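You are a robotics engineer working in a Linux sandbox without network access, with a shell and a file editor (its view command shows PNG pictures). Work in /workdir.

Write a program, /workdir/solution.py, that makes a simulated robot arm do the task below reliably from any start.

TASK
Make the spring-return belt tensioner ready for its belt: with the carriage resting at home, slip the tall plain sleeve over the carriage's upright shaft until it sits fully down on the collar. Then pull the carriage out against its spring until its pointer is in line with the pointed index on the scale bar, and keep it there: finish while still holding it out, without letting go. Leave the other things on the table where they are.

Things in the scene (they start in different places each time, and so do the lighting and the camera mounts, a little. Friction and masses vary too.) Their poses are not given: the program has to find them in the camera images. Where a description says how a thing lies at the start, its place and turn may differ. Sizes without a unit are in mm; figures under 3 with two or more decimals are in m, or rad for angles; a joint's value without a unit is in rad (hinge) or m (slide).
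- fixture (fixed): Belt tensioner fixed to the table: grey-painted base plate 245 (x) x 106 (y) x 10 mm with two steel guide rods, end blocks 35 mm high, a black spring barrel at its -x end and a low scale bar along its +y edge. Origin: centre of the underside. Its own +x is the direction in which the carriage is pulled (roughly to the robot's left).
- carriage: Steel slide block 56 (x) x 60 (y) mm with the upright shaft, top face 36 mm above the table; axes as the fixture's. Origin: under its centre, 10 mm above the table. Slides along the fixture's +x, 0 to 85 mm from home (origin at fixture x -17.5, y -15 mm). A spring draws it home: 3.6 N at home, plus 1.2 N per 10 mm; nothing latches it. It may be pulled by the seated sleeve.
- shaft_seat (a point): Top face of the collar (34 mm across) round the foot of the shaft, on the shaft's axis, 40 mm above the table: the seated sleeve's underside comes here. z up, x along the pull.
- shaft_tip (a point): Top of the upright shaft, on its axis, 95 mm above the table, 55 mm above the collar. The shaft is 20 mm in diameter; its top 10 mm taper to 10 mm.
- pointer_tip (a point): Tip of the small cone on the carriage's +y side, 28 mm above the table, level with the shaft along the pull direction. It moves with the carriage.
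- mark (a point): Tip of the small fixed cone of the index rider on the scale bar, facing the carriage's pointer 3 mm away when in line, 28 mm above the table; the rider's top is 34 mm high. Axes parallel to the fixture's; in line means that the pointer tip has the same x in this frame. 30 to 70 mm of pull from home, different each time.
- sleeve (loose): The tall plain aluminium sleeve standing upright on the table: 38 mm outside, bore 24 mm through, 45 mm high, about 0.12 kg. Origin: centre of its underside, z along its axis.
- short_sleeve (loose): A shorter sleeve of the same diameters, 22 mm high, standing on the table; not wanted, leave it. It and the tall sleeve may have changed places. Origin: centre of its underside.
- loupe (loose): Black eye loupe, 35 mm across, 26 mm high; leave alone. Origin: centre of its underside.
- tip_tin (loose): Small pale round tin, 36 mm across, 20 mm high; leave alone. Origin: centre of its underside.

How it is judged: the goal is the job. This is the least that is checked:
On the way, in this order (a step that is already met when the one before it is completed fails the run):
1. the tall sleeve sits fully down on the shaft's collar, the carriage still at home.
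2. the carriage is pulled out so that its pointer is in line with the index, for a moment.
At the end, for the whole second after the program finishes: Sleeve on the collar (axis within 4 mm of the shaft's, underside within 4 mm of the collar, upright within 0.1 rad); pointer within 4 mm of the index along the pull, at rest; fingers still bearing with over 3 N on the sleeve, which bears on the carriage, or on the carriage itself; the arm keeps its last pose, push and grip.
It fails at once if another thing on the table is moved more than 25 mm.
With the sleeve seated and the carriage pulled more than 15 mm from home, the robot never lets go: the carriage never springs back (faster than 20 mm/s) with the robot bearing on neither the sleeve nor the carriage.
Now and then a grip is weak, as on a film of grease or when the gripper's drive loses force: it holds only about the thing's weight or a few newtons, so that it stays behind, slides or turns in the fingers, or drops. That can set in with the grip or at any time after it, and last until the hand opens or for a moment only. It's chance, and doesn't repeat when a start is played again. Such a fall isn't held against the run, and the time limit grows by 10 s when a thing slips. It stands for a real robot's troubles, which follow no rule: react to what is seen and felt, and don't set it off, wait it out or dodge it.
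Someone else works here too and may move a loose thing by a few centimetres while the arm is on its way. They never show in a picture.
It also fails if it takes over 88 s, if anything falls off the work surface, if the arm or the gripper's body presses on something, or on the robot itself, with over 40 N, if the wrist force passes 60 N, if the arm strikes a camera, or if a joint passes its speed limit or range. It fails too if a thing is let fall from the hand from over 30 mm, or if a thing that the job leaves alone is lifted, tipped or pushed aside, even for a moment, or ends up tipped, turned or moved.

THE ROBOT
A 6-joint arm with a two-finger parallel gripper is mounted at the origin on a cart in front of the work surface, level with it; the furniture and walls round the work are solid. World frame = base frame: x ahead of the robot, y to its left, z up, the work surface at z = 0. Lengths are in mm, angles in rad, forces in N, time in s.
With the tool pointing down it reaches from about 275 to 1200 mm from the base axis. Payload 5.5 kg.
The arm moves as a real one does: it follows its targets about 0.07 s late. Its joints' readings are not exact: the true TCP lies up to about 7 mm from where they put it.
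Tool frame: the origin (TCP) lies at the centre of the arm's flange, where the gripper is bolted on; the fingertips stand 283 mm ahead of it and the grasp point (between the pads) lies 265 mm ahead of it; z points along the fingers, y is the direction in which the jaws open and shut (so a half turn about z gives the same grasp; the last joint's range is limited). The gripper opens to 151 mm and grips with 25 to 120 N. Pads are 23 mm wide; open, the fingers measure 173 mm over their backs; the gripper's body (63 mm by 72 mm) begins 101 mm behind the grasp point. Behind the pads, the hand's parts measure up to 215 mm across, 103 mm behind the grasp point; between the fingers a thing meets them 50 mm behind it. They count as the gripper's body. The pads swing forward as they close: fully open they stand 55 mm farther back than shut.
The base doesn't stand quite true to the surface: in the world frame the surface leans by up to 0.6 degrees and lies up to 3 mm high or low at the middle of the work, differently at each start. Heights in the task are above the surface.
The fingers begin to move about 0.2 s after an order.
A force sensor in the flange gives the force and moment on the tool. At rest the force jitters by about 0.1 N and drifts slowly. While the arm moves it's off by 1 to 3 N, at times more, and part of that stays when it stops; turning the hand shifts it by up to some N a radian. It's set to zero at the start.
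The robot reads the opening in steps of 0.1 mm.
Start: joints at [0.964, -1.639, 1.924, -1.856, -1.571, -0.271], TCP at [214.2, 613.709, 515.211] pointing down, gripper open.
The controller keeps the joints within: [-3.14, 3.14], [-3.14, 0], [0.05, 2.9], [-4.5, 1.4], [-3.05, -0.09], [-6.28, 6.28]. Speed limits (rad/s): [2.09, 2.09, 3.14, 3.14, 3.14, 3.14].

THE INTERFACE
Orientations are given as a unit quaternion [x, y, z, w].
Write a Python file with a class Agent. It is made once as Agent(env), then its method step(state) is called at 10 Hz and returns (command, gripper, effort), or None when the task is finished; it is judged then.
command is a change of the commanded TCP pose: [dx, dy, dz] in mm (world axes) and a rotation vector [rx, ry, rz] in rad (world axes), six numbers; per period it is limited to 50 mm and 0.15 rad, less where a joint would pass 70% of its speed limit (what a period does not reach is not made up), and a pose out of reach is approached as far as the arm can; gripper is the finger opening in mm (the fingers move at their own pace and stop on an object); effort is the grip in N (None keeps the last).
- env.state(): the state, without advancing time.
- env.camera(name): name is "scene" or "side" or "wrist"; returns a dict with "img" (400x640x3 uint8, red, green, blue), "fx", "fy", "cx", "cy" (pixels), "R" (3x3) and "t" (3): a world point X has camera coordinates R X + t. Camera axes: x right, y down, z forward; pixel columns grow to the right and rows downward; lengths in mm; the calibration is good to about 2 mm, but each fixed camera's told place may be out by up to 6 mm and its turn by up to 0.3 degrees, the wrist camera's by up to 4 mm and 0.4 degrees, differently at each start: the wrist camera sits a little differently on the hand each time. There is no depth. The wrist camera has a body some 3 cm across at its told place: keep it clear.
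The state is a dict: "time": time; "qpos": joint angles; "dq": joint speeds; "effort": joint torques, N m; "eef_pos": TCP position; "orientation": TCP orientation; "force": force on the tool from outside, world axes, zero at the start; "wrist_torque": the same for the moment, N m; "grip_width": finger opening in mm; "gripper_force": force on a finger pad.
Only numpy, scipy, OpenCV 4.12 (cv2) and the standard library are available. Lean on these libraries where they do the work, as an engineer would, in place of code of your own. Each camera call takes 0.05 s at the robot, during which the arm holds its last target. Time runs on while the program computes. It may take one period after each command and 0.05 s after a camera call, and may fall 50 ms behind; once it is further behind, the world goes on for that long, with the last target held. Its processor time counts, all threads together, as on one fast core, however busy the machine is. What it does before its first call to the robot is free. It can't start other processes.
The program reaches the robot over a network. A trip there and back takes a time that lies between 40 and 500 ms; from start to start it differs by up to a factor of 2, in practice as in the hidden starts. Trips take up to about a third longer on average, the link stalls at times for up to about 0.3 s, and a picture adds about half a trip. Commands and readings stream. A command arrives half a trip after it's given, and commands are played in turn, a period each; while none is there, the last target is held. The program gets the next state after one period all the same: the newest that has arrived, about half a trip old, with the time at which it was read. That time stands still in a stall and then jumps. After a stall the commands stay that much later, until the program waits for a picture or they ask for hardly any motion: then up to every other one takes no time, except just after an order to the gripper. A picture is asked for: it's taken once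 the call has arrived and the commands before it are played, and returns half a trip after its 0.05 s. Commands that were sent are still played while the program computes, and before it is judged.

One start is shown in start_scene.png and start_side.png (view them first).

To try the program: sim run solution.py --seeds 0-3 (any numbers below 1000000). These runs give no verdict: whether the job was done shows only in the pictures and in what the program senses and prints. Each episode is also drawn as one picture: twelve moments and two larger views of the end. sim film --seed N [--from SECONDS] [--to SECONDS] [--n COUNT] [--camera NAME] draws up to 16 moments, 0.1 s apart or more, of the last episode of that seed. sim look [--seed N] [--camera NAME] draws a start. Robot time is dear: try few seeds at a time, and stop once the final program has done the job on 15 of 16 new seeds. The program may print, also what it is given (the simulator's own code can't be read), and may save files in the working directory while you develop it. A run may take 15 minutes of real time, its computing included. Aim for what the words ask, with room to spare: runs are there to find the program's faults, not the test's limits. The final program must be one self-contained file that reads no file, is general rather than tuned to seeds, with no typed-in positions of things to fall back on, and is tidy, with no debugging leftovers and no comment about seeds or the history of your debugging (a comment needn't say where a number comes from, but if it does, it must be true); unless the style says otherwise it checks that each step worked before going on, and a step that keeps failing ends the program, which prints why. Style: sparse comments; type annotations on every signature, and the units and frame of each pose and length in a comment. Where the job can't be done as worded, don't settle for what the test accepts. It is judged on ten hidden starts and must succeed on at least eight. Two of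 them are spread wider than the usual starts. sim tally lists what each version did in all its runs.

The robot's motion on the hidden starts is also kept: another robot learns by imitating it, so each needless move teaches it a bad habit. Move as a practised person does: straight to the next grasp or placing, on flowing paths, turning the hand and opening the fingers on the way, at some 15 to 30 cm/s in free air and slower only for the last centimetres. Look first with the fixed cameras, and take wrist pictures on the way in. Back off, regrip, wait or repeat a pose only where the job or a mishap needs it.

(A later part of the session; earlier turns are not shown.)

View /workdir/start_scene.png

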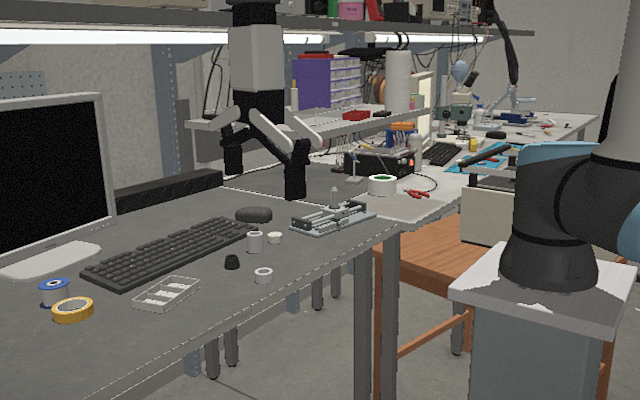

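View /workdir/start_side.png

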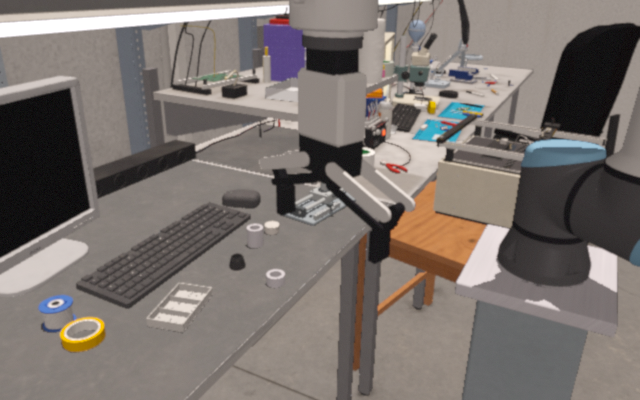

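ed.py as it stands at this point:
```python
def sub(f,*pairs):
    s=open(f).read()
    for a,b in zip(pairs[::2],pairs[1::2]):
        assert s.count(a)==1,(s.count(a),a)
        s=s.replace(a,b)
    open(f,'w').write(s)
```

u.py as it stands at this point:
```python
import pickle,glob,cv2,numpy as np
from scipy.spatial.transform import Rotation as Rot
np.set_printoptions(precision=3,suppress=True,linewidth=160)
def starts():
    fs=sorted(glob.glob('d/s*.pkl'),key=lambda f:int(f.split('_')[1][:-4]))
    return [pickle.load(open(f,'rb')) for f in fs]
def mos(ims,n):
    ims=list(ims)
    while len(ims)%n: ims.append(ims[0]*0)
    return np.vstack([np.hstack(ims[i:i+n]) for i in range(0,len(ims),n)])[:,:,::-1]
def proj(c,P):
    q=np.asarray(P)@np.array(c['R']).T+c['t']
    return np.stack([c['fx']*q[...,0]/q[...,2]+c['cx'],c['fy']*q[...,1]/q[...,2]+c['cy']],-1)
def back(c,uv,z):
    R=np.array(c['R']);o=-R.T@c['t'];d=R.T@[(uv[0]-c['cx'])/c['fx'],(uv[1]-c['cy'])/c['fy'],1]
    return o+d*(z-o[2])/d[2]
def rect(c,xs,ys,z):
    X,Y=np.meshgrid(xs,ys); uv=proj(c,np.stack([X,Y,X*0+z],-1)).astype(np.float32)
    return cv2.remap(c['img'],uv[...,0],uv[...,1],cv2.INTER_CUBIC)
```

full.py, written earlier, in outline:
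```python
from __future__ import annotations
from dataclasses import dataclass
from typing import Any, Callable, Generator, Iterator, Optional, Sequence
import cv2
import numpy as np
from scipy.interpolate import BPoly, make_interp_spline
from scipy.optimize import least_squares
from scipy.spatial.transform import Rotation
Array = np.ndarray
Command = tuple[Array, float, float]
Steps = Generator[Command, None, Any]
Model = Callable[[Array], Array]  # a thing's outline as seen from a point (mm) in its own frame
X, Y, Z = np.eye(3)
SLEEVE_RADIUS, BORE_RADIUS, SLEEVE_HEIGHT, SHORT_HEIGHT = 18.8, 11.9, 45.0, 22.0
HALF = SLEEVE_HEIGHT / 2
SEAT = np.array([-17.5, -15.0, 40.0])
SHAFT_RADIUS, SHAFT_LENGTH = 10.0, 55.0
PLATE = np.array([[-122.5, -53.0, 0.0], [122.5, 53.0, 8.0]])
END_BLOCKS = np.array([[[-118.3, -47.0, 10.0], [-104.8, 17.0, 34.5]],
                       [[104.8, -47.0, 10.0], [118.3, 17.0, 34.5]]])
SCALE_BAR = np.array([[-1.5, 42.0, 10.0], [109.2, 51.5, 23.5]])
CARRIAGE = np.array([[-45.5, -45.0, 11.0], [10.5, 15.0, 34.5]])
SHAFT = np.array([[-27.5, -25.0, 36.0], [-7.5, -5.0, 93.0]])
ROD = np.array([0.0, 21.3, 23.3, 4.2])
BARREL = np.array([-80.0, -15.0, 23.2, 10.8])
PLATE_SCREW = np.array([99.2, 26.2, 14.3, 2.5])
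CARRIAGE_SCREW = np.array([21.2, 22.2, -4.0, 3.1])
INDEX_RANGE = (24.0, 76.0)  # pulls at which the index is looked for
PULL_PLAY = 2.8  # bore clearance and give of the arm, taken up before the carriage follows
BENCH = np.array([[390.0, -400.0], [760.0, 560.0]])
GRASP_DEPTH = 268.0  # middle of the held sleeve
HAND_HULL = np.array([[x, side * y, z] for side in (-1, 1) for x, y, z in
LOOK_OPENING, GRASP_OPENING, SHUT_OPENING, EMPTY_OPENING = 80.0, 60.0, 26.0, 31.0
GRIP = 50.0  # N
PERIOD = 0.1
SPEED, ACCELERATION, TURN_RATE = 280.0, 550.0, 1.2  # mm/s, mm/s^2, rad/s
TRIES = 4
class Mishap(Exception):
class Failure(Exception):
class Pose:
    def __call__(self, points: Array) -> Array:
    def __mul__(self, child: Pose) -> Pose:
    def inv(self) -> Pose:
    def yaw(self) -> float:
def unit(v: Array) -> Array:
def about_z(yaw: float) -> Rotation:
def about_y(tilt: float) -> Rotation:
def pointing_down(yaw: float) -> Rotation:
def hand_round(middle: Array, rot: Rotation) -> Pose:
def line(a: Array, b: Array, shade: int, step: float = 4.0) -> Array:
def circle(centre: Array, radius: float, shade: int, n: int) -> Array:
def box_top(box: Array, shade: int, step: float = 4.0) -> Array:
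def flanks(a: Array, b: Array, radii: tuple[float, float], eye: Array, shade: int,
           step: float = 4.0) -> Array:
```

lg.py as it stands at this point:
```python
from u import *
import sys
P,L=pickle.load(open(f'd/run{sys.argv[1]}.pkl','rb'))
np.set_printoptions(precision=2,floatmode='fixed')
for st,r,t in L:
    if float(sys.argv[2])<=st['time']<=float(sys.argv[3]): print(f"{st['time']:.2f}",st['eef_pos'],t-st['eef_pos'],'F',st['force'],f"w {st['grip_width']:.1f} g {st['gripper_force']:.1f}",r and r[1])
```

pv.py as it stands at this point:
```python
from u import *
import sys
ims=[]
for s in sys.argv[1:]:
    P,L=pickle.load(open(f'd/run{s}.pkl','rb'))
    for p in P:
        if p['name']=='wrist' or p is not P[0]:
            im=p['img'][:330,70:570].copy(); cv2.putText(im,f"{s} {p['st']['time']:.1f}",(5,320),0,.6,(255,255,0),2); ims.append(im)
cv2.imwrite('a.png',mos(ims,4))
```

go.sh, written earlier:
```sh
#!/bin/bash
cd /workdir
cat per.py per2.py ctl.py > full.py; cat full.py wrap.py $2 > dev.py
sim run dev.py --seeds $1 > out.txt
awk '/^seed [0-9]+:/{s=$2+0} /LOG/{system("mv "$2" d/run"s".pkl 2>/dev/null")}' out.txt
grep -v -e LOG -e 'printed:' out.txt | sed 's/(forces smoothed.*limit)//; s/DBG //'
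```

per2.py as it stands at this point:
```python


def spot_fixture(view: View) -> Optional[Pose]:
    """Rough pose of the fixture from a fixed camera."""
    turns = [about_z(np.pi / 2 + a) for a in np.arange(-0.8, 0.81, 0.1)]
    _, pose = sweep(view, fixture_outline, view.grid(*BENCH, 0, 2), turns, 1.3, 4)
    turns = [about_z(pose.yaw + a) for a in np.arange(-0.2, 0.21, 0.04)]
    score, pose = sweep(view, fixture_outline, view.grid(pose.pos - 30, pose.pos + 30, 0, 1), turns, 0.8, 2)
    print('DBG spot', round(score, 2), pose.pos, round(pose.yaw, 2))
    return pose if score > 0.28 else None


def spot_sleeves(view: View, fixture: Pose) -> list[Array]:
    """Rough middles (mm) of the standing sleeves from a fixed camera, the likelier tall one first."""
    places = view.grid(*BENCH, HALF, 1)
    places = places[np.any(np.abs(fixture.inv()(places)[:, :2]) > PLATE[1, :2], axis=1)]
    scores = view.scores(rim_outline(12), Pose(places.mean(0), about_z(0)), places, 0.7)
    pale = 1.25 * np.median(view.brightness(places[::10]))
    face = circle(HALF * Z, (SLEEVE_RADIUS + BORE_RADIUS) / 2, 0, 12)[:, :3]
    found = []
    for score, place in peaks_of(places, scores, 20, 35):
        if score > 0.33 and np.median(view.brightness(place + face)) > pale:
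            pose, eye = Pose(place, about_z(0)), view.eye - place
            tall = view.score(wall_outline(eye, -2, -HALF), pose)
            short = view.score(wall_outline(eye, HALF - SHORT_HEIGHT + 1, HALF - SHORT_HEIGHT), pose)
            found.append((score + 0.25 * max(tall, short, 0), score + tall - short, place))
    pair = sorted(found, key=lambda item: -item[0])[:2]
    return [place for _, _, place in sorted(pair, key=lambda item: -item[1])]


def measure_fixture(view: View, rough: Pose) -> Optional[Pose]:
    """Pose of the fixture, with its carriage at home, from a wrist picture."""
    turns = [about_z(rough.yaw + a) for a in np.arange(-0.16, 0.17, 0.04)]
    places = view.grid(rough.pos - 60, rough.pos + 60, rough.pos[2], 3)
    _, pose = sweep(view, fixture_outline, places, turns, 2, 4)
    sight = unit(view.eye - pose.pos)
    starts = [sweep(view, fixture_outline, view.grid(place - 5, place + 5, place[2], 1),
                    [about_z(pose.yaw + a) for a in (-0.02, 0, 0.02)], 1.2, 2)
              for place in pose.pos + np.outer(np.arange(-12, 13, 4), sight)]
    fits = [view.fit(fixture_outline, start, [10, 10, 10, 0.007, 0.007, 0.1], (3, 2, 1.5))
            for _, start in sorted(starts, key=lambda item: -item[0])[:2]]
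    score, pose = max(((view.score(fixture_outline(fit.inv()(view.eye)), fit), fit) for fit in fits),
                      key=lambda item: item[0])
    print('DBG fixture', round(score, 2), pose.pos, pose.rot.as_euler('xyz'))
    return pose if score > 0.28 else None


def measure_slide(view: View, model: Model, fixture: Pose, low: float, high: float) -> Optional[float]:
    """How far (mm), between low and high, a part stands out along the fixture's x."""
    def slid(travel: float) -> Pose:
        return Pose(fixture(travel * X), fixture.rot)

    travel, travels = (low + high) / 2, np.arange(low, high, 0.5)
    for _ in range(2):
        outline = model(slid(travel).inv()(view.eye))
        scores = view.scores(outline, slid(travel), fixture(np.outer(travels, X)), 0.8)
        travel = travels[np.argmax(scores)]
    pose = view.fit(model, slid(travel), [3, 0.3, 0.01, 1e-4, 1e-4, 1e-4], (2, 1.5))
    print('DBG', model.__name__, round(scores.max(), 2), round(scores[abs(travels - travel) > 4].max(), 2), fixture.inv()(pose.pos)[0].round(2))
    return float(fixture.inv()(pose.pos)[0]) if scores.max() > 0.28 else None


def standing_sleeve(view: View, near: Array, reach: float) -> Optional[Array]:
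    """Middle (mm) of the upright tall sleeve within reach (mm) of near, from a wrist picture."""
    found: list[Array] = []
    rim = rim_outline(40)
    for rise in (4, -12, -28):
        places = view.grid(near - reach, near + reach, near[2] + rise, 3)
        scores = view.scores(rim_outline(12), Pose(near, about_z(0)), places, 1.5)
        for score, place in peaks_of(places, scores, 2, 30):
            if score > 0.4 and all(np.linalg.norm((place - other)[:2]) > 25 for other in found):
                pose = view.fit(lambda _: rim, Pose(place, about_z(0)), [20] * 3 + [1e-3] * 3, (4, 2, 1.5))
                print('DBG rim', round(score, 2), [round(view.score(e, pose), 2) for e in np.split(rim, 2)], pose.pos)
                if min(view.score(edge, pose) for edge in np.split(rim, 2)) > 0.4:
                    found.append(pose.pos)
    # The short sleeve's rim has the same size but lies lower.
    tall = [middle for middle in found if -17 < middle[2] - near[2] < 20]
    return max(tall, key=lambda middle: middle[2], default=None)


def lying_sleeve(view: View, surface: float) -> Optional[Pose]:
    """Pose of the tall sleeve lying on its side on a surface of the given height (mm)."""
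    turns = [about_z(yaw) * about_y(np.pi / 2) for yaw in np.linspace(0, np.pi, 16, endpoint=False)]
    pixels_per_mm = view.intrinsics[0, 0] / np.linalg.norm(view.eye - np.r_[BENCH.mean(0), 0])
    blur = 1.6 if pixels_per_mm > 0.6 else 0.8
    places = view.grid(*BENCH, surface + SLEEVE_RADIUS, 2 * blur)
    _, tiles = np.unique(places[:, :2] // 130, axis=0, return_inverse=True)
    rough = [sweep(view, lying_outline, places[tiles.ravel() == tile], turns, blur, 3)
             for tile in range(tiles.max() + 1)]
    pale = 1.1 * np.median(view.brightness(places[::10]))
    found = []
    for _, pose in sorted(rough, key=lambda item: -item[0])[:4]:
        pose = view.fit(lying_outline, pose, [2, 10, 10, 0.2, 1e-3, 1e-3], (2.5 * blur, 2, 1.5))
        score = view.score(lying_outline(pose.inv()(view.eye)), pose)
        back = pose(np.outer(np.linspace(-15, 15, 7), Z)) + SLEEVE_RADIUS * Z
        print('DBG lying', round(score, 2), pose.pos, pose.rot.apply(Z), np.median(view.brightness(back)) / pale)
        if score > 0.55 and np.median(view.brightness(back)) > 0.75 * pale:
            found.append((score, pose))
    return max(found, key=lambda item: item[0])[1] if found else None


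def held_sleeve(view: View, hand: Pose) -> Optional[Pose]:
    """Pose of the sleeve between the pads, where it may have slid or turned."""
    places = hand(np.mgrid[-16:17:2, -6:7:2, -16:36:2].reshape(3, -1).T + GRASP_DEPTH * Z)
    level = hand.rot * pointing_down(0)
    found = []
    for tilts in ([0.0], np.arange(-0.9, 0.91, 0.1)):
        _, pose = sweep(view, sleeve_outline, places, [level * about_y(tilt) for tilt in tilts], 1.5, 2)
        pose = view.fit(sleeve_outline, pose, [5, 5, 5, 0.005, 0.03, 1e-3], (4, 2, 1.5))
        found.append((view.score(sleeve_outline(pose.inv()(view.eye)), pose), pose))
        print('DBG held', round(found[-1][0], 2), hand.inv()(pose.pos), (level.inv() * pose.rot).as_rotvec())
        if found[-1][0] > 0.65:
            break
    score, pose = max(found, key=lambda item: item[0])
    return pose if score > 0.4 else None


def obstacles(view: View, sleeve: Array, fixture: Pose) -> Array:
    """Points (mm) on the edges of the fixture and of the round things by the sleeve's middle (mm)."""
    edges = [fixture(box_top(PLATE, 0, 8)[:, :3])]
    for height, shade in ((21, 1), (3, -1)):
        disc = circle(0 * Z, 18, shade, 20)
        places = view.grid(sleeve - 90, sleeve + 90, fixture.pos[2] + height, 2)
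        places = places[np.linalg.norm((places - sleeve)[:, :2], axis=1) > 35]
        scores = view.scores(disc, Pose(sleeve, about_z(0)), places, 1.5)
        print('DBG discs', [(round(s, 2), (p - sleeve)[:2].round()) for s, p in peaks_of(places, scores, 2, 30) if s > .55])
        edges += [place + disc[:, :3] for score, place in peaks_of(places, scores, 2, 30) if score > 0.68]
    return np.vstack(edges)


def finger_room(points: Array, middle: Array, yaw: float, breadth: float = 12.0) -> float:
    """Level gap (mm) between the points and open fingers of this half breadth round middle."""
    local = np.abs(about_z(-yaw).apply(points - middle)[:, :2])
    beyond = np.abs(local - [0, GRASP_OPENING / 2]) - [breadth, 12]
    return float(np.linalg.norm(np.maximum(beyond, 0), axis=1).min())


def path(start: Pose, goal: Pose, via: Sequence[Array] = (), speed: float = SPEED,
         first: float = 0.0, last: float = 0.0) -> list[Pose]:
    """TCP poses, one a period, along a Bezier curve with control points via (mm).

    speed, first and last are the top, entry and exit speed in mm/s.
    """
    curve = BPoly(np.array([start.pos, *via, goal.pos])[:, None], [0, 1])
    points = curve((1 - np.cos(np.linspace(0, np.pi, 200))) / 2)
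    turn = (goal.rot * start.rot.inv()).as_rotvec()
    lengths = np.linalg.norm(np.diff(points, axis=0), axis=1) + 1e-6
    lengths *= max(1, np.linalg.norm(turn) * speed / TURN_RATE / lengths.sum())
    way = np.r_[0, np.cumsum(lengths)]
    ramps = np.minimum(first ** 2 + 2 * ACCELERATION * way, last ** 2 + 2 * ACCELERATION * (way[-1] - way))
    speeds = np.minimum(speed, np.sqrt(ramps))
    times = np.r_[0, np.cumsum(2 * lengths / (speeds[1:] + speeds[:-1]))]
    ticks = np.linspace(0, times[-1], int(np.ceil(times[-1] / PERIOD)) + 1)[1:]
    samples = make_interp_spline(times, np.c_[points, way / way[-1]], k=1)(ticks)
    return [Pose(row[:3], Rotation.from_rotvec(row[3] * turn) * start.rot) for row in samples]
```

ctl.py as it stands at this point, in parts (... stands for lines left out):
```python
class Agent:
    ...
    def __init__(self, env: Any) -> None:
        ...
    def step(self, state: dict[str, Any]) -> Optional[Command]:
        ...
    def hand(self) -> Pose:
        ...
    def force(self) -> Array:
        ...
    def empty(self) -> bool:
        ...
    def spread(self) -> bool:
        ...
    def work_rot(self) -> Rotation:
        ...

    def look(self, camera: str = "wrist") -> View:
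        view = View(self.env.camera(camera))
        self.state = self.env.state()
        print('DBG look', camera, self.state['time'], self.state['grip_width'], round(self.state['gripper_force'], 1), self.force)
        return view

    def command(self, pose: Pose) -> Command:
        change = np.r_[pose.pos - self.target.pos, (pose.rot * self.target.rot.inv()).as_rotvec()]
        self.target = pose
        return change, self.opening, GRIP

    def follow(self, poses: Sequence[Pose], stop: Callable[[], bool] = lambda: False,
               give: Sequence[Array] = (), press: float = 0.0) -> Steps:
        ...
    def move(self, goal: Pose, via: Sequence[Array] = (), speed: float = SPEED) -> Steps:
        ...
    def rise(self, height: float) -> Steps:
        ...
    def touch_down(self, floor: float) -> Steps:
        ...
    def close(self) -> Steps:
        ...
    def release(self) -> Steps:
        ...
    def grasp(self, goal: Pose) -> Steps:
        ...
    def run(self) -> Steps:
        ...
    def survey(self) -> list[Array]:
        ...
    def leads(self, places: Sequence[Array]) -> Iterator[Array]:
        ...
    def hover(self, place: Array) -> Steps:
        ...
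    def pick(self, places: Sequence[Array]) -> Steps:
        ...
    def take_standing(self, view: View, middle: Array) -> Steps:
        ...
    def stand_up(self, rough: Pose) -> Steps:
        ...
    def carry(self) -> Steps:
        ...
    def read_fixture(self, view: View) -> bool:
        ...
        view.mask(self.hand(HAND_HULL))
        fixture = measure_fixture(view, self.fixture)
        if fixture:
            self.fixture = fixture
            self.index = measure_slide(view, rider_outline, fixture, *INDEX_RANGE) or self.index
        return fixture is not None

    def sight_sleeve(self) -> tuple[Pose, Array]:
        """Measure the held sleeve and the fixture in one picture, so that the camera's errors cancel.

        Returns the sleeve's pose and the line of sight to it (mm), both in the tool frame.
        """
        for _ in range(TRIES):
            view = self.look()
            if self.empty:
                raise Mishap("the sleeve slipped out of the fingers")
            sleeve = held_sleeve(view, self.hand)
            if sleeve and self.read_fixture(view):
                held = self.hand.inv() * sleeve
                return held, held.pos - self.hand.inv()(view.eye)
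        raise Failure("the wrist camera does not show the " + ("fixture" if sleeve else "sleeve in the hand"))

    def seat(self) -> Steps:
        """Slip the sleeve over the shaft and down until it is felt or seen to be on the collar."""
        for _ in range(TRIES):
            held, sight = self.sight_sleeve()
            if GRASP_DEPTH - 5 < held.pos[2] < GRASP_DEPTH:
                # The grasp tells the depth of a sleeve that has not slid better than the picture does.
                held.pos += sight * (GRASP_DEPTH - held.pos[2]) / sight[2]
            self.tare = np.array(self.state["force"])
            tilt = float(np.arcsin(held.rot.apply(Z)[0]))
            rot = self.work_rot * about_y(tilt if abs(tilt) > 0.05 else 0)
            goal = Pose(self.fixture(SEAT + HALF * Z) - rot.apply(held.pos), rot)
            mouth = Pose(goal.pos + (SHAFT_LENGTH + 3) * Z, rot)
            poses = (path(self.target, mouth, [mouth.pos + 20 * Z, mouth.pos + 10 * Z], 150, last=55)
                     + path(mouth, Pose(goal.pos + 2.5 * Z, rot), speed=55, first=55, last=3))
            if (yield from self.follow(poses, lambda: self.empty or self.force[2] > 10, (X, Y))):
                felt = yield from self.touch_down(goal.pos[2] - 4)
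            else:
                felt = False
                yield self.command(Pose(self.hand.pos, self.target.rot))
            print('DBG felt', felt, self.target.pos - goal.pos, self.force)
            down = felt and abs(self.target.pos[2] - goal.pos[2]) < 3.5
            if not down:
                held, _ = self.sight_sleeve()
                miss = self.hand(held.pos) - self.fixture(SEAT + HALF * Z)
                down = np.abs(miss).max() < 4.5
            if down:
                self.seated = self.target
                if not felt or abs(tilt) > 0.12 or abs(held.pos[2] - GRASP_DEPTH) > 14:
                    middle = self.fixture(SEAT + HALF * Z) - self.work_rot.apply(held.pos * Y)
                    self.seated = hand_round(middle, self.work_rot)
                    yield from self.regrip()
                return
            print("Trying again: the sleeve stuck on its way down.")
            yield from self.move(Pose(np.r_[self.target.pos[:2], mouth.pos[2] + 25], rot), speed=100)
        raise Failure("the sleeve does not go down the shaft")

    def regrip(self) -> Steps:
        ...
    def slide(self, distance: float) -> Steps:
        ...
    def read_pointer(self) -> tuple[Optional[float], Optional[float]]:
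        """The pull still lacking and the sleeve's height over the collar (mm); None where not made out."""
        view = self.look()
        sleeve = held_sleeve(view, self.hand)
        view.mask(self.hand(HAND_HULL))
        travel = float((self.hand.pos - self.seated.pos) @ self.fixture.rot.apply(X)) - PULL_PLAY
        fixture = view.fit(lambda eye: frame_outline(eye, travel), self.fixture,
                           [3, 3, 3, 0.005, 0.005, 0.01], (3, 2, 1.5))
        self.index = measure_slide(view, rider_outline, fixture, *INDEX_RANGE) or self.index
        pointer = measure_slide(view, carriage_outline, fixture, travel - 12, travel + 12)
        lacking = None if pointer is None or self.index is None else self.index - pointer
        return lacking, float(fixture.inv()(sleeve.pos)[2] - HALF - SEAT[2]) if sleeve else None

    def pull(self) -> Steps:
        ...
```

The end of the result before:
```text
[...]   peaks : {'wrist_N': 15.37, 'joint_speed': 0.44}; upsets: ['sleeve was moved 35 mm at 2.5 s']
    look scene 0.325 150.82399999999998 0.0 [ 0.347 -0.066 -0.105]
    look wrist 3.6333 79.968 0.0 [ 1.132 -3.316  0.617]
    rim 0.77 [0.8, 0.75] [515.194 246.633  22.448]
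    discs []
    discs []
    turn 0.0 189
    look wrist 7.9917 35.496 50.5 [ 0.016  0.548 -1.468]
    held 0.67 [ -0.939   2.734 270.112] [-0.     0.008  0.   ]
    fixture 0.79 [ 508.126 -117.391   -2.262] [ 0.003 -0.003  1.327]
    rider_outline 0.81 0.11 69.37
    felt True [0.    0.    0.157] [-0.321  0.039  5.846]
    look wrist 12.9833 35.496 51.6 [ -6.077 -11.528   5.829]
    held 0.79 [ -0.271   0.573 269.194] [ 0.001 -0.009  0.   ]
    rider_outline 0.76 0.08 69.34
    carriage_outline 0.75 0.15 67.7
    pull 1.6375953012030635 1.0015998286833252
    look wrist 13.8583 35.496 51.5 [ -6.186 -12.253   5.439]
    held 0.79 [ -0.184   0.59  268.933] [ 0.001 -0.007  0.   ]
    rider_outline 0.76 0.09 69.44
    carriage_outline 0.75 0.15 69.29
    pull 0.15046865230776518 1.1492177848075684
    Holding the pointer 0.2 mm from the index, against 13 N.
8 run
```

```bash
cd /workdir; python3 - <<'E'
from ed import sub
s=open('per2.py').read()
a=s.index('    found: list[Array] = []');b=s.index('def lying_sleeve')
s=s[:a]+'''    rim = rim_outline(40)
    rough = []
    for rise in (6, -6, -18, -30):
        places = view.grid(near - reach, near + reach, near[2] + rise, 3)
        rough += peaks_of(places, view.scores(rim_outline(12), Pose(near, about_z(0)), places, 1.5), 2, 30)
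    fits = [view.fit(lambda _: rim, Pose(place, about_z(0)), [20] * 3 + [1e-3] * 3, (4, 2, 1.5))
            for _, place in sorted(rough, key=lambda item: -item[0])[:6]]
    middles = np.array([pose.pos for pose in fits])
    scores = np.array([min(view.score(edge, pose) for edge in np.split(rim, 2)) for pose in fits])
    print('DBG rims', [(round(s, 2), p) for s, p in peaks_of(middles, scores, 2, 37)])
    # The short sleeve's rim has the same size but lies lower.
    tall = [middle for score, middle in peaks_of(middles, scores, 2, 37)
            if score > max(0.45, 0.7 * scores.max()) and -17 < middle[2] - near[2] < 20]
    return max(tall, key=lambda middle: middle[2], default=None)


'''+s[b:]
open('per2.py','w').write(s)
sub('ctl.py','''    def command(self''','''    def look_at_rest(self) -> Steps:
        """A wrist picture for which the hand's reading holds."""
        yield from self.follow([self.target] * 2)
        return self.look()

    def command(self''',
'def sight_sleeve(self) -> tuple[Pose, Array]','def sight_sleeve(self) -> Steps','''            view = self.look()
            if self.empty''','''            view = yield from self.look_at_rest()
            if self.empty''','held, sight = self.sight_sleeve()','held, sight = yield from self.sight_sleeve()','held, _ = self.sight_sleeve()','held, _ = yield from self.sight_sleeve()')
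E
cat per.py per2.py ctl.py > full.py
cat > t8.py <<'E'
from u import *
import full,sys,time
from full import *
cv2.setNumThreads(1)
for f in sorted(glob.glob('d/run*'),key=lambda f:int(f[5:-4])):
    P,L=pickle.load(open(f,'rb'));t=time.time()
    print(f,standing_sleeve(View(P[1]),np.r_[P[1]['st']['eef_pos'][:2],22.5],140),round(time.time()-t,2))
E
OMP_NUM_THREADS=1 python3 t8.py | paste - -
cat > inj.py <<'E'

_B=Agent
class Agent(_B):
    """lets go once during the carry, at a lift that depends on the start"""
    def step(s,st):
        r=_B.step(s,st)
        if r is None: return r
        if not hasattr(s,'k') and st['gripper_force']>20:
            s.k=0; s.at=[0,4,7,10][int(s.a.stand[0])%4]; print('INJECT at',s.at)
        if hasattr(s,'k'):
            s.k+=1
            if s.at<s.k<=s.at+(4 if s.at==0 else 2): r=(r[0],44,r[2])
        return r
E
./go.sh 14,19-21 inj.py | grep -v -e drawn -e places -e spot -e discs -e outline
```

```text
DBG rims [(0.9, array([511.067, 238.006,  -2.213])), (0.79, array([565.96 , 286.611,  21.46 ]))]	d/run0.pkl [565.96  286.611  21.46 ] 0.1
DBG rims [(0.84, array([542.294, 116.385,  13.794])), (-0.0, array([627.459, 167.681, -17.091]))]	d/run1.pkl [542.294 116.385  13.794] 0.09
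DBG rims [(0.88, array([522.738, 201.965,  -9.088])), (0.84, array([572.855, 315.164,  12.126]))]	d/run2.pkl [572.855 315.164  12.126] 0.09
DBG rims [(0.8, array([567.826, 363.2  ,  15.626])), (0.19, array([593.072, 389.688,   1.252]))]	d/run3.pkl [567.826 363.2    15.626] 0.09
DBG rims [(0.91, array([533.566, 173.37 ,  14.964])), (-0.0, array([621.043, 138.551, -19.953]))]	d/run4.pkl [533.566 173.37   14.964] 0.09
DBG rims [(0.92, array([456.272, 271.668, -10.2  ])), (0.92, array([504.757, 384.389,  11.523]))]	d/run5.pkl [504.757 384.389  11.523] 0.09
DBG rims [(0.93, array([534.295, 216.757,  -1.663])), (0.91, array([583.427, 299.81 ,  19.613]))]	d/run6.pkl [583.427 299.81   19.613] 0.09
DBG rims [(0.91, array([513.997, 339.437,  -2.509])), (0.83, array([570.556, 258.628,  18.674]))]	d/run7.pkl [570.556 258.628  18.674] 0.09
DBG rims [(0.89, array([611.824, 257.396,  15.363])), (0.14, array([636.852, 301.184,  23.497]))]	d/run8.pkl [611.824 257.396  15.363] 0.09
DBG rims [(0.92, array([447.274, 221.953,  -6.29 ])), (0.91, array([517.477, 263.597,  13.361]))]	d/run9.pkl [517.477 263.597  13.361] 0.09
DBG rims [(0.87, array([525.088, 197.183,  15.813])), (-0.0, array([635.559, 148.074, -17.903]))]	d/run10.pkl [525.088 197.183  15.813] 0.09
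DBG rims [(0.92, array([510.64 , 359.837, -12.554])), (0.91, array([543.437, 257.929,  10.824]))]	d/run11.pkl [543.437 257.929  10.824] 0.09
DBG rims [(0.92, array([610.028, 324.808,  17.242])), (0.22, array([754.407, 289.186,  12.274]))]	d/run12.pkl [610.028 324.808  17.242] 0.09
DBG rims [(0.9, array([500.171, 380.21 ,  -3.979])), (0.84, array([438.894, 232.711,  17.991]))]	d/run13.pkl [438.894 232.711  17.991] 0.09
DBG rims [(0.83, array([456.798, 246.145,  15.206])), (0.41, array([493.637, 386.185,   6.698]))]	d/run14.pkl [456.798 246.145  15.206] 0.09
DBG rims [(0.93, array([528.819, 340.35 ,  -8.432])), (0.91, array([621.212, 294.14 ,  15.266]))]	d/run15.pkl [621.212 294.14   15.266] 0.09
DBG rims [(0.93, array([527.053, 253.21 ,  17.242])), (0.92, array([479.223, 374.522,  -3.711]))]	d/run16.pkl [527.053 253.21   17.242] 0.1
DBG rims [(0.87, array([491.446, 202.499,  19.395])), (0.04, array([539.007, 257.346,  30.382]))]	d/run17.pkl [491.446 202.499  19.395] 0.09
DBG rims [(0.75, array([515.186, 246.623,  22.437])), (0.13, array([619.906, 160.514,  15.407]))]	d/run18.pkl [515.186 246.623  22.437] 0.1
seed 14: ran (18.18 s, 0.77 s of it while the program computed)
  peaks : {'wrist_N': 13.46, 'joint_speed': 0.53}
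    look scene 0.25 150.82399999999998 0.0 [-0.047  0.031 -0.013]
    look wrist 3.2083 79.968 0.0 [0.459 0.583 0.018]
    rims [(0.83, array([456.884, 246.17 ,  14.951])), (0.41, array([495.313, 388.8  ,   2.09 ]))]
    turn 0.0 326
    INJECT at 0
    Trying again: the sleeve slipped out of the fingers.
    look wrist 7.225 79.968 0.0 [-0.075 -0.176 -0.072]
    rims [(0.83, array([454.98 , 248.425,  15.263])), (0.35, array([558.119, 166.797, -17.894]))]
    turn 0.0 329
    look wrist 12.325 35.088 50.7 [ 0.193  0.737 -1.312]
    held 1.03 [ -1.02    1.01  267.958] [ 0.001  0.005 -0.   ]
    fixture 0.72 [ 549.474 -245.293   -5.575] [-0.003  0.001  1.801]
    felt True [0.   0.   0.55] [-1.18   0.162 10.555]
    look wrist 16.7 35.088 50.8 [  2.981 -10.743   0.011]
    held 1.06 [ -1.772   1.289 270.216] [ 0.001 -0.003  0.   ]
    pull 0.8647431747834844 -1.7698304094118313
    Holding the pointer 0.9 mm from the index, against 11 N.
seed 19: ran (34.12 s, 1.57 s of it while the program computed)
  peaks : {'wrist_N': 15.79, 'joint_speed': 0.45}
    look scene 0.3333 150.82399999999998 0.0 [-0.082 -0.119 -0.084]
    look wrist 3.4917 79.968 0.0 [-1.098 -0.046  0.634]
    rims [(0.89, array([528.241, 366.17 ,  -5.15 ])), (0.89, array([494.344, 239.737,  16.894]))]
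    turn 0.0 145
    INJECT at 7
    Trying again: the sleeve slipped out of the fingers.
    look wrist 8.1167 79.968 0.0 [-0.684 -0.14  -1.224]
    rims [(0.17, array([558.726,  48.989,   9.033])), (0.09, array([630.643,  13.016, -15.783]))]
    lying 1.22 [516.712 149.718  12.115] [-0.491  0.871 -0.   ] 1.2361073
    lying 0.72 [629.744  11.224  12.954] [0.23  0.973 0.   ] 1.3119429
    lying 0.67 [ 588.825 -142.284   12.674] [ 0.307  0.952 -0.   ] 0.3241923
    lying 0.48 [667.459 139.149  12.967] [0.215 0.977 0.   ] 0.14432932
    look wrist 9.8083 79.968 0.0 [-0.291  0.184 -0.791]
    lying 0.87 [516.765 149.471  13.26 ] [-0.501  0.865 -0.   ] 1.21957
    lying 0.55 [651.008  56.777  13.788] [ 0.976  0.219 -0.   ] 0.14474353
    lying 0.55 [646.156  55.178  13.428] [0.98  0.199 0.   ] 0.14457424
    lying 0.43 [614.38  -44.613  12.445] [-0.986  0.169  0.   ] 0.68436813
    look wrist 23.3833 79.968 0.0 [-0.688  0.834  0.944]
    rims [(0.89, array([528.366, 366.18 ,  -4.786])), (0.89, array([488.385, 242.691,  15.757]))]
    turn 0.0 151
    look wrist 27.9083 36.856 50.7 [ 0.454  0.552 -1.569]
    held 0.99 [ -0.621  -1.867 267.843] [ 0.     0.006 -0.   ]
    fixture 0.82 [597.344 -63.776  -6.869] [ 0.008 -0.003  1.312]
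    felt True [ 0.     0.    -0.492] [-1.726 -0.32   9.567]
    look wrist 32.6333 36.856 51.3 [-3.459 -9.687  3.829]
    held 1.07 [ -0.044  -2.082 267.467] [ 0.    -0.009  0.   ]
    pull -0.49363272963594795 0.28092428859159924
    Holding the pointer 0.5 mm from the index, against 10 N.
seed 20: ran (22.37 s, 0.78 s of it while the program computed)
  peaks : {'wrist_N': 14.0, 'joint_speed': 0.47}; upsets: ['sleeve was moved 26 mm at 2.4 s']
    look scene 0.3833 150.82399999999998 0.0 [-0.351  0.173  0.213]
    look wrist 3.775 79.968 0.0 [-2.278 -7.157  1.188]
    rims [(0.93, array([493.951, 160.831,  -7.663])), (0.84, array([519.862, 246.971,  16.647]))]
    turn 0.7 10
    INJECT at 10
    Trying again: the sleeve slipped out of the fingers.
    look wrist 10.275 79.968 0.0 [-1.612  1.146  0.012]
    rims [(0.86, array([514.321,  38.93 ,  17.886])), (0.1, array([ 427.754, -142.225,   -5.985]))]
    turn 0.7 12
    look wrist 15.6417 35.088 50.6 [-1.635  2.927 -0.77 ]
    held 0.95 [ -0.679   0.17  268.875] [-0.     0.012  0.   ]
    fixture 0.82 [ 489.105 -134.867   -3.79 ] [-0.001  0.007  1.597]
    felt True [ 0.    -0.003 -0.403] [-0.954  0.848  8.422]
    look wrist 20.8167 35.088 51.0 [-0.114 -9.961  1.115]
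    held 0.93 [ -0.276   0.243 268.76 ] [-0.001  0.007  0.   ]
    pull -0.6359825984498997 -0.4257262443482972
    Holding the pointer 0.6 mm from the index, against 10 N.
seed 21: ran (36.63 s, 1.82 s of it while the program computed)
  peaks : {'wrist_N': 15.38, 'joint_speed': 0.47}
    look scene 0.25 150.82399999999998 0.0 [ 0.155 -0.288  0.223]
    look wrist 3.0667 79.968 0.0 [-1.559  0.464  0.834]
    rims [(0.86, array([527.897, 413.129,  13.563])), (0.22, array([544.408, 491.533,  -5.813]))]
    turn 0.0 405
    INJECT at 10
    Trying again: the sleeve slipped out of the fingers.
    look wrist 7.8917 79.968 0.0 [ 0.54   0.071 -0.356]
    rims [(0.92, array([542.043, 196.458,  -5.821])), (0.03, array([615.02 , 188.632,  11.865]))]
    lying 1.05 [630.135  99.978  10.717] [0.502 0.865 0.   ] 1.4457355
    lying 0.58 [569.994 -41.264   9.661] [ 0.139  0.99  -0.   ] 1.3426205
    lying 0.47 [709.979 272.858   9.888] [-0.93   0.368  0.   ] 0.61494696
    lying 0.51 [705.623 104.213  10.695] [0.231 0.973 0.   ] 0.91527814
    look wrist 9.6417 79.968 0.0 [-0.169  0.331 -0.665]
    lying 0.99 [630.465  99.281   9.017] [ 0.501  0.866 -0.   ] 1.1643288
    lying 0.48 [601.534 169.152  11.046] [0.93  0.367 0.   ] 1.2824929
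    lying 0.43 [752.175  55.686  10.209] [0.979 0.202 0.   ] 0.767617
    lying 0.47 [607.665 -66.256  11.087] [ 0.2   0.98 -0.  ] 1.3522727
    look wrist 21.325 79.968 0.0 [-1.082  1.976 -0.569]
    rims [(0.88, array([530.373, 423.448,  15.222])), (0.33, array([649.846, 416.688,  30.538]))]
    turn 0.0 415
    look wrist 26.4583 35.768 22.9 [-0.437 -0.442 -1.215]
    held 1.26 [ -0.103   0.589 267.467] [-0.    -0.001 -0.   ]
    fixture 0.8 [ 582.437 -141.037   -4.198] [ 0.004 -0.001  1.338]
    felt False [ 0.  0. -4.] [0.229 0.296 3.267]
    look wrist 32.0 35.768 22.9 [0.072 0.184 3.26 ]
    held 1.18 [  0.134   0.675 263.467] [-0.001  0.    -0.   ]
    fixture 0.83 [ 582.502 -141.487   -3.565] [0.006 0.001 1.339]
    regrip
    look wrist 35.1167 36.04 16.3 [ -2.662 -10.937   2.323]
    held 1.18 [  0.196   0.407 268.627] [-0.    -0.001  0.   ]
    pull -0.07650048133527321 -0.23576389126580466
    Holding the pointer 0.1 mm from the index, against 11 N.
4 run
```

```bash
cd /workdir; python3 lg.py 21 22.6 24.6; echo; python3 lg.py 21 31 36; sim film --seed 21 --from 5.5 --to 21.5 --n 16 --camera side; python3 pv.py 19 20 21
```

View /workdir/a.png

View /workdir/pics/part_2_21.png

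```text
22.64 [530.35 423.42 283.06] [0.02 0.03 0.16] F [-1.57  0.60  0.47] w 60.0 g 0.0 26.0
22.74 [530.40 423.44 283.19] [-0.03  0.01  0.04] F [-1.54  0.34  0.63] w 52.4 g 0.0 26.0
22.85 [530.46 423.50 283.41] [-0.08 -0.06  2.42] F [-3.10 -0.07 12.61] w 36.4 g 49.6 26.0
22.93 [530.60 423.56 283.65] [-0.22 -0.16  9.99] F [-0.99  1.28  4.60] w 36.3 g 51.0 26.0
23.04 [530.59 423.56 283.65] [-0.15 -0.62 23.00] F [-1.21  0.84  4.83] w 36.3 g 51.0 26.0
23.12 [530.58 423.58 283.67] [ 0.20 -3.36 40.98] F [-0.64  1.42  3.68] w 36.3 g 51.0 26.0
23.25 [530.31 423.38 285.81] [  1.76 -13.36  59.71] F [-1.74  0.68 -2.61] w 36.3 g 50.6 26.0
23.35 [530.29 423.26 292.93] [  4.38 -33.88  69.70] F [-1.50  0.10 -3.18] w 36.3 g 50.6 26.0
23.44 [530.36 422.84 304.20] [  7.42 -58.17  69.37] F [-0.59  1.87 -2.42] w 36.3 g 50.6 26.0
23.53 [530.70 420.70 319.72] [ 10.36 -82.02  61.32] F [-1.51  3.10 -0.91] w 36.3 g 50.6 26.0
23.64 [531.98 411.38 341.51] [ 12.41 -99.19  44.98] F [-3.00  4.11 -1.01] w 36.3 g 50.6 26.0
23.73 [533.96 396.47 356.84] [  13.80 -110.98   33.83] F [-1.69  2.46  0.02] w 36.3 g 50.6 26.0
23.83 [537.20 371.10 370.96] [  13.94 -112.45   23.03] F [-2.35  1.69  0.04] w 36.3 g 50.6 26.0
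23.94 [540.65 343.21 379.80] [  13.88 -111.45   16.86] F [-0.82  0.39 -1.03] w 36.3 g 50.6 26.0
24.05 [544.27 314.56 386.01] [  13.66 -109.75   12.85] F [-1.66  0.67 -0.92] w 36.3 g 50.6 26.0
24.14 [547.18 291.17 389.84] [  14.14 -113.34   10.85] F [ 0.24 -0.43 -0.99] w 36.3 g 50.6 26.0
24.25 [550.41 265.39 393.12] [  14.32 -114.55    9.08] F [-1.21  1.19 -0.95] w 36.3 g 50.6 26.0
24.32 [552.67 247.62 395.08] [  15.45 -123.79    8.40] F [-1.62  2.13  0.15] w 36.3 g 50.6 26.0
24.43 [556.63 216.22 397.89] [  14.91 -119.40    6.65] F [-0.73  0.30 -0.78] w 36.3 g 50.6 26.0
24.54 [560.30 187.02 400.04] [  14.64 -117.21    5.40] F [-1.91  0.79 -0.91] w 36.3 g 50.6 26.0

31.05 [ 592.87 -162.16  323.07] [-0.09  0.02 -0.85] F [-1.11  0.10  2.76] w 35.8 g 22.9 26.0
31.16 [ 592.88 -162.16  322.81] [-0.10  0.02 -0.59] F [-0.95  0.16  2.92] w 35.8 g 22.9 26.0
31.26 [ 592.87 -162.16  322.58] [-0.09  0.02 -0.37] F [-1.04  0.28  2.32] w 35.8 g 22.9 26.0
31.36 [ 592.88 -162.19  322.44] [-0.10  0.05 -0.22] F [-1.20  0.63  2.32] w 35.8 g 22.9 26.0
31.43 [ 592.86 -162.17  322.38] [-0.08  0.03 -0.16] F [-1.06  0.36  2.17] w 35.8 g 22.9 26.0
31.53 [ 592.87 -162.17  322.39] [-0.09  0.03 -0.17] F [-1.28  0.32  2.43] w 35.8 g 22.9 60.0
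32.32 [ 592.86 -162.18  322.39] [-0.08  0.04 -0.17] F [-1.05  0.40  2.72] w 35.8 g 22.9 60.0
32.42 [ 592.87 -162.16  322.39] [-0.09  0.02 -0.17] F [-1.34  0.44  2.42] w 35.8 g 22.9 60.0
32.52 [ 592.87 -162.16  322.41] [-0.09  0.03 -0.19] F [-1.11  0.65  2.71] w 35.8 g 22.9 60.0
32.62 [ 592.89 -162.20  322.42] [-0.11  0.06 -0.20] F [-1.23  0.60  2.51] w 35.8 g 22.9 60.0
32.72 [ 592.81 -162.14  322.27] [-0.03 -0.00 -0.05] F [-1.35  0.38  0.51] w 44.9 g 0.0 60.0
32.78 [ 592.79 -162.14  322.24] [ 0.26 -0.24  2.30] F [-1.01  0.53  0.35] w 55.5 g 0.0 60.0
32.92 [ 592.79 -162.13  322.23] [ 0.53 -0.50  4.64] F [-1.61  0.12  0.49] w 60.0 g 0.0 60.0
33.01 [ 592.79 -162.15  322.22] [ 0.53 -0.48  4.64] F [-1.54  0.46  0.62] w 60.0 g 0.0 26.0
33.10 [ 592.77 -162.15  322.24] [ 0.55 -0.48  4.62] F [-1.20 -0.04  0.47] w 60.0 g 0.0 26.0
33.17 [ 592.84 -162.24  323.11] [ 0.48 -0.38  3.75] F [-1.20  0.26 -0.09] w 60.0 g 0.0 26.0
33.33 [ 593.31 -162.63  326.51] [0.02 0.00 0.36] F [-1.68  0.85  0.37] w 60.0 g 0.0 26.0
33.38 [ 593.38 -162.66  326.92] [-0.05  0.04 -0.06] F [-1.67  0.95  0.11] w 60.0 g 0.0 26.0
33.49 [ 593.34 -162.62  326.88] [-0.02 -0.01 -0.02] F [-1.42  0.80  0.21] w 59.4 g 0.0 26.0
33.62 [ 593.32 -162.61  326.85] [ 0.00 -0.02  0.01] F [-1.15  0.80 -0.14] w 39.0 g 0.0 26.0
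33.70 [ 593.45 -162.70  327.14] [ 0.48  2.62 -0.30] F [-0.80  0.65  1.99] w 35.1 g 50.9 26.0
33.82 [ 593.46 -162.72  327.17] [ 2.11  9.60 -0.34] F [-1.14  0.90  2.77] w 35.1 g 50.9 26.0
33.92 [ 593.40 -162.65  327.00] [ 3.97 17.11 -0.20] F [-1.25  0.98  1.27] w 35.9 g 19.4 26.0
34.02 [ 593.42 -162.52  326.94] [ 5.74 24.57 -0.18] F [-1.54  0.12  0.82] w 36.0 g 16.4 26.0
34.08 [ 593.61 -161.73  326.94] [ 7.34 31.36 -0.22] F [-1.31  0.42  0.83] w 36.0 g 16.4 26.0
34.21 [ 594.94 -156.30  326.94] [ 7.80 33.52 -0.28] F [-1.33 -5.36 -1.76] w 36.0 g 16.0 26.0
34.31 [ 596.63 -149.08  326.92] [ 7.90 33.88 -0.33] F [-2.10 -6.93 -1.82] w 36.0 g 16.1 26.0
34.42 [ 598.60 -140.88  326.95] [ 7.58 32.65 -0.43] F [-2.32 -7.05 -2.06] w 36.0 g 16.0 26.0
34.52 [ 600.40 -133.31  326.94] [ 6.38 27.62 -0.47] F [-2.39 -8.06 -0.96] w 36.0 g 16.1 26.0
34.62 [ 602.19 -125.79  326.86] [ 4.59 20.09 -0.44] F [-2.50 -8.82 -1.13] w 36.0 g 16.1 26.0
34.71 [ 603.86 -118.87  326.82] [ 2.92 13.18 -0.41] F [-2.49 -9.58 -0.75] w 36.0 g 16.1 None
picture: /workdir/pics/part_2_21.png
```

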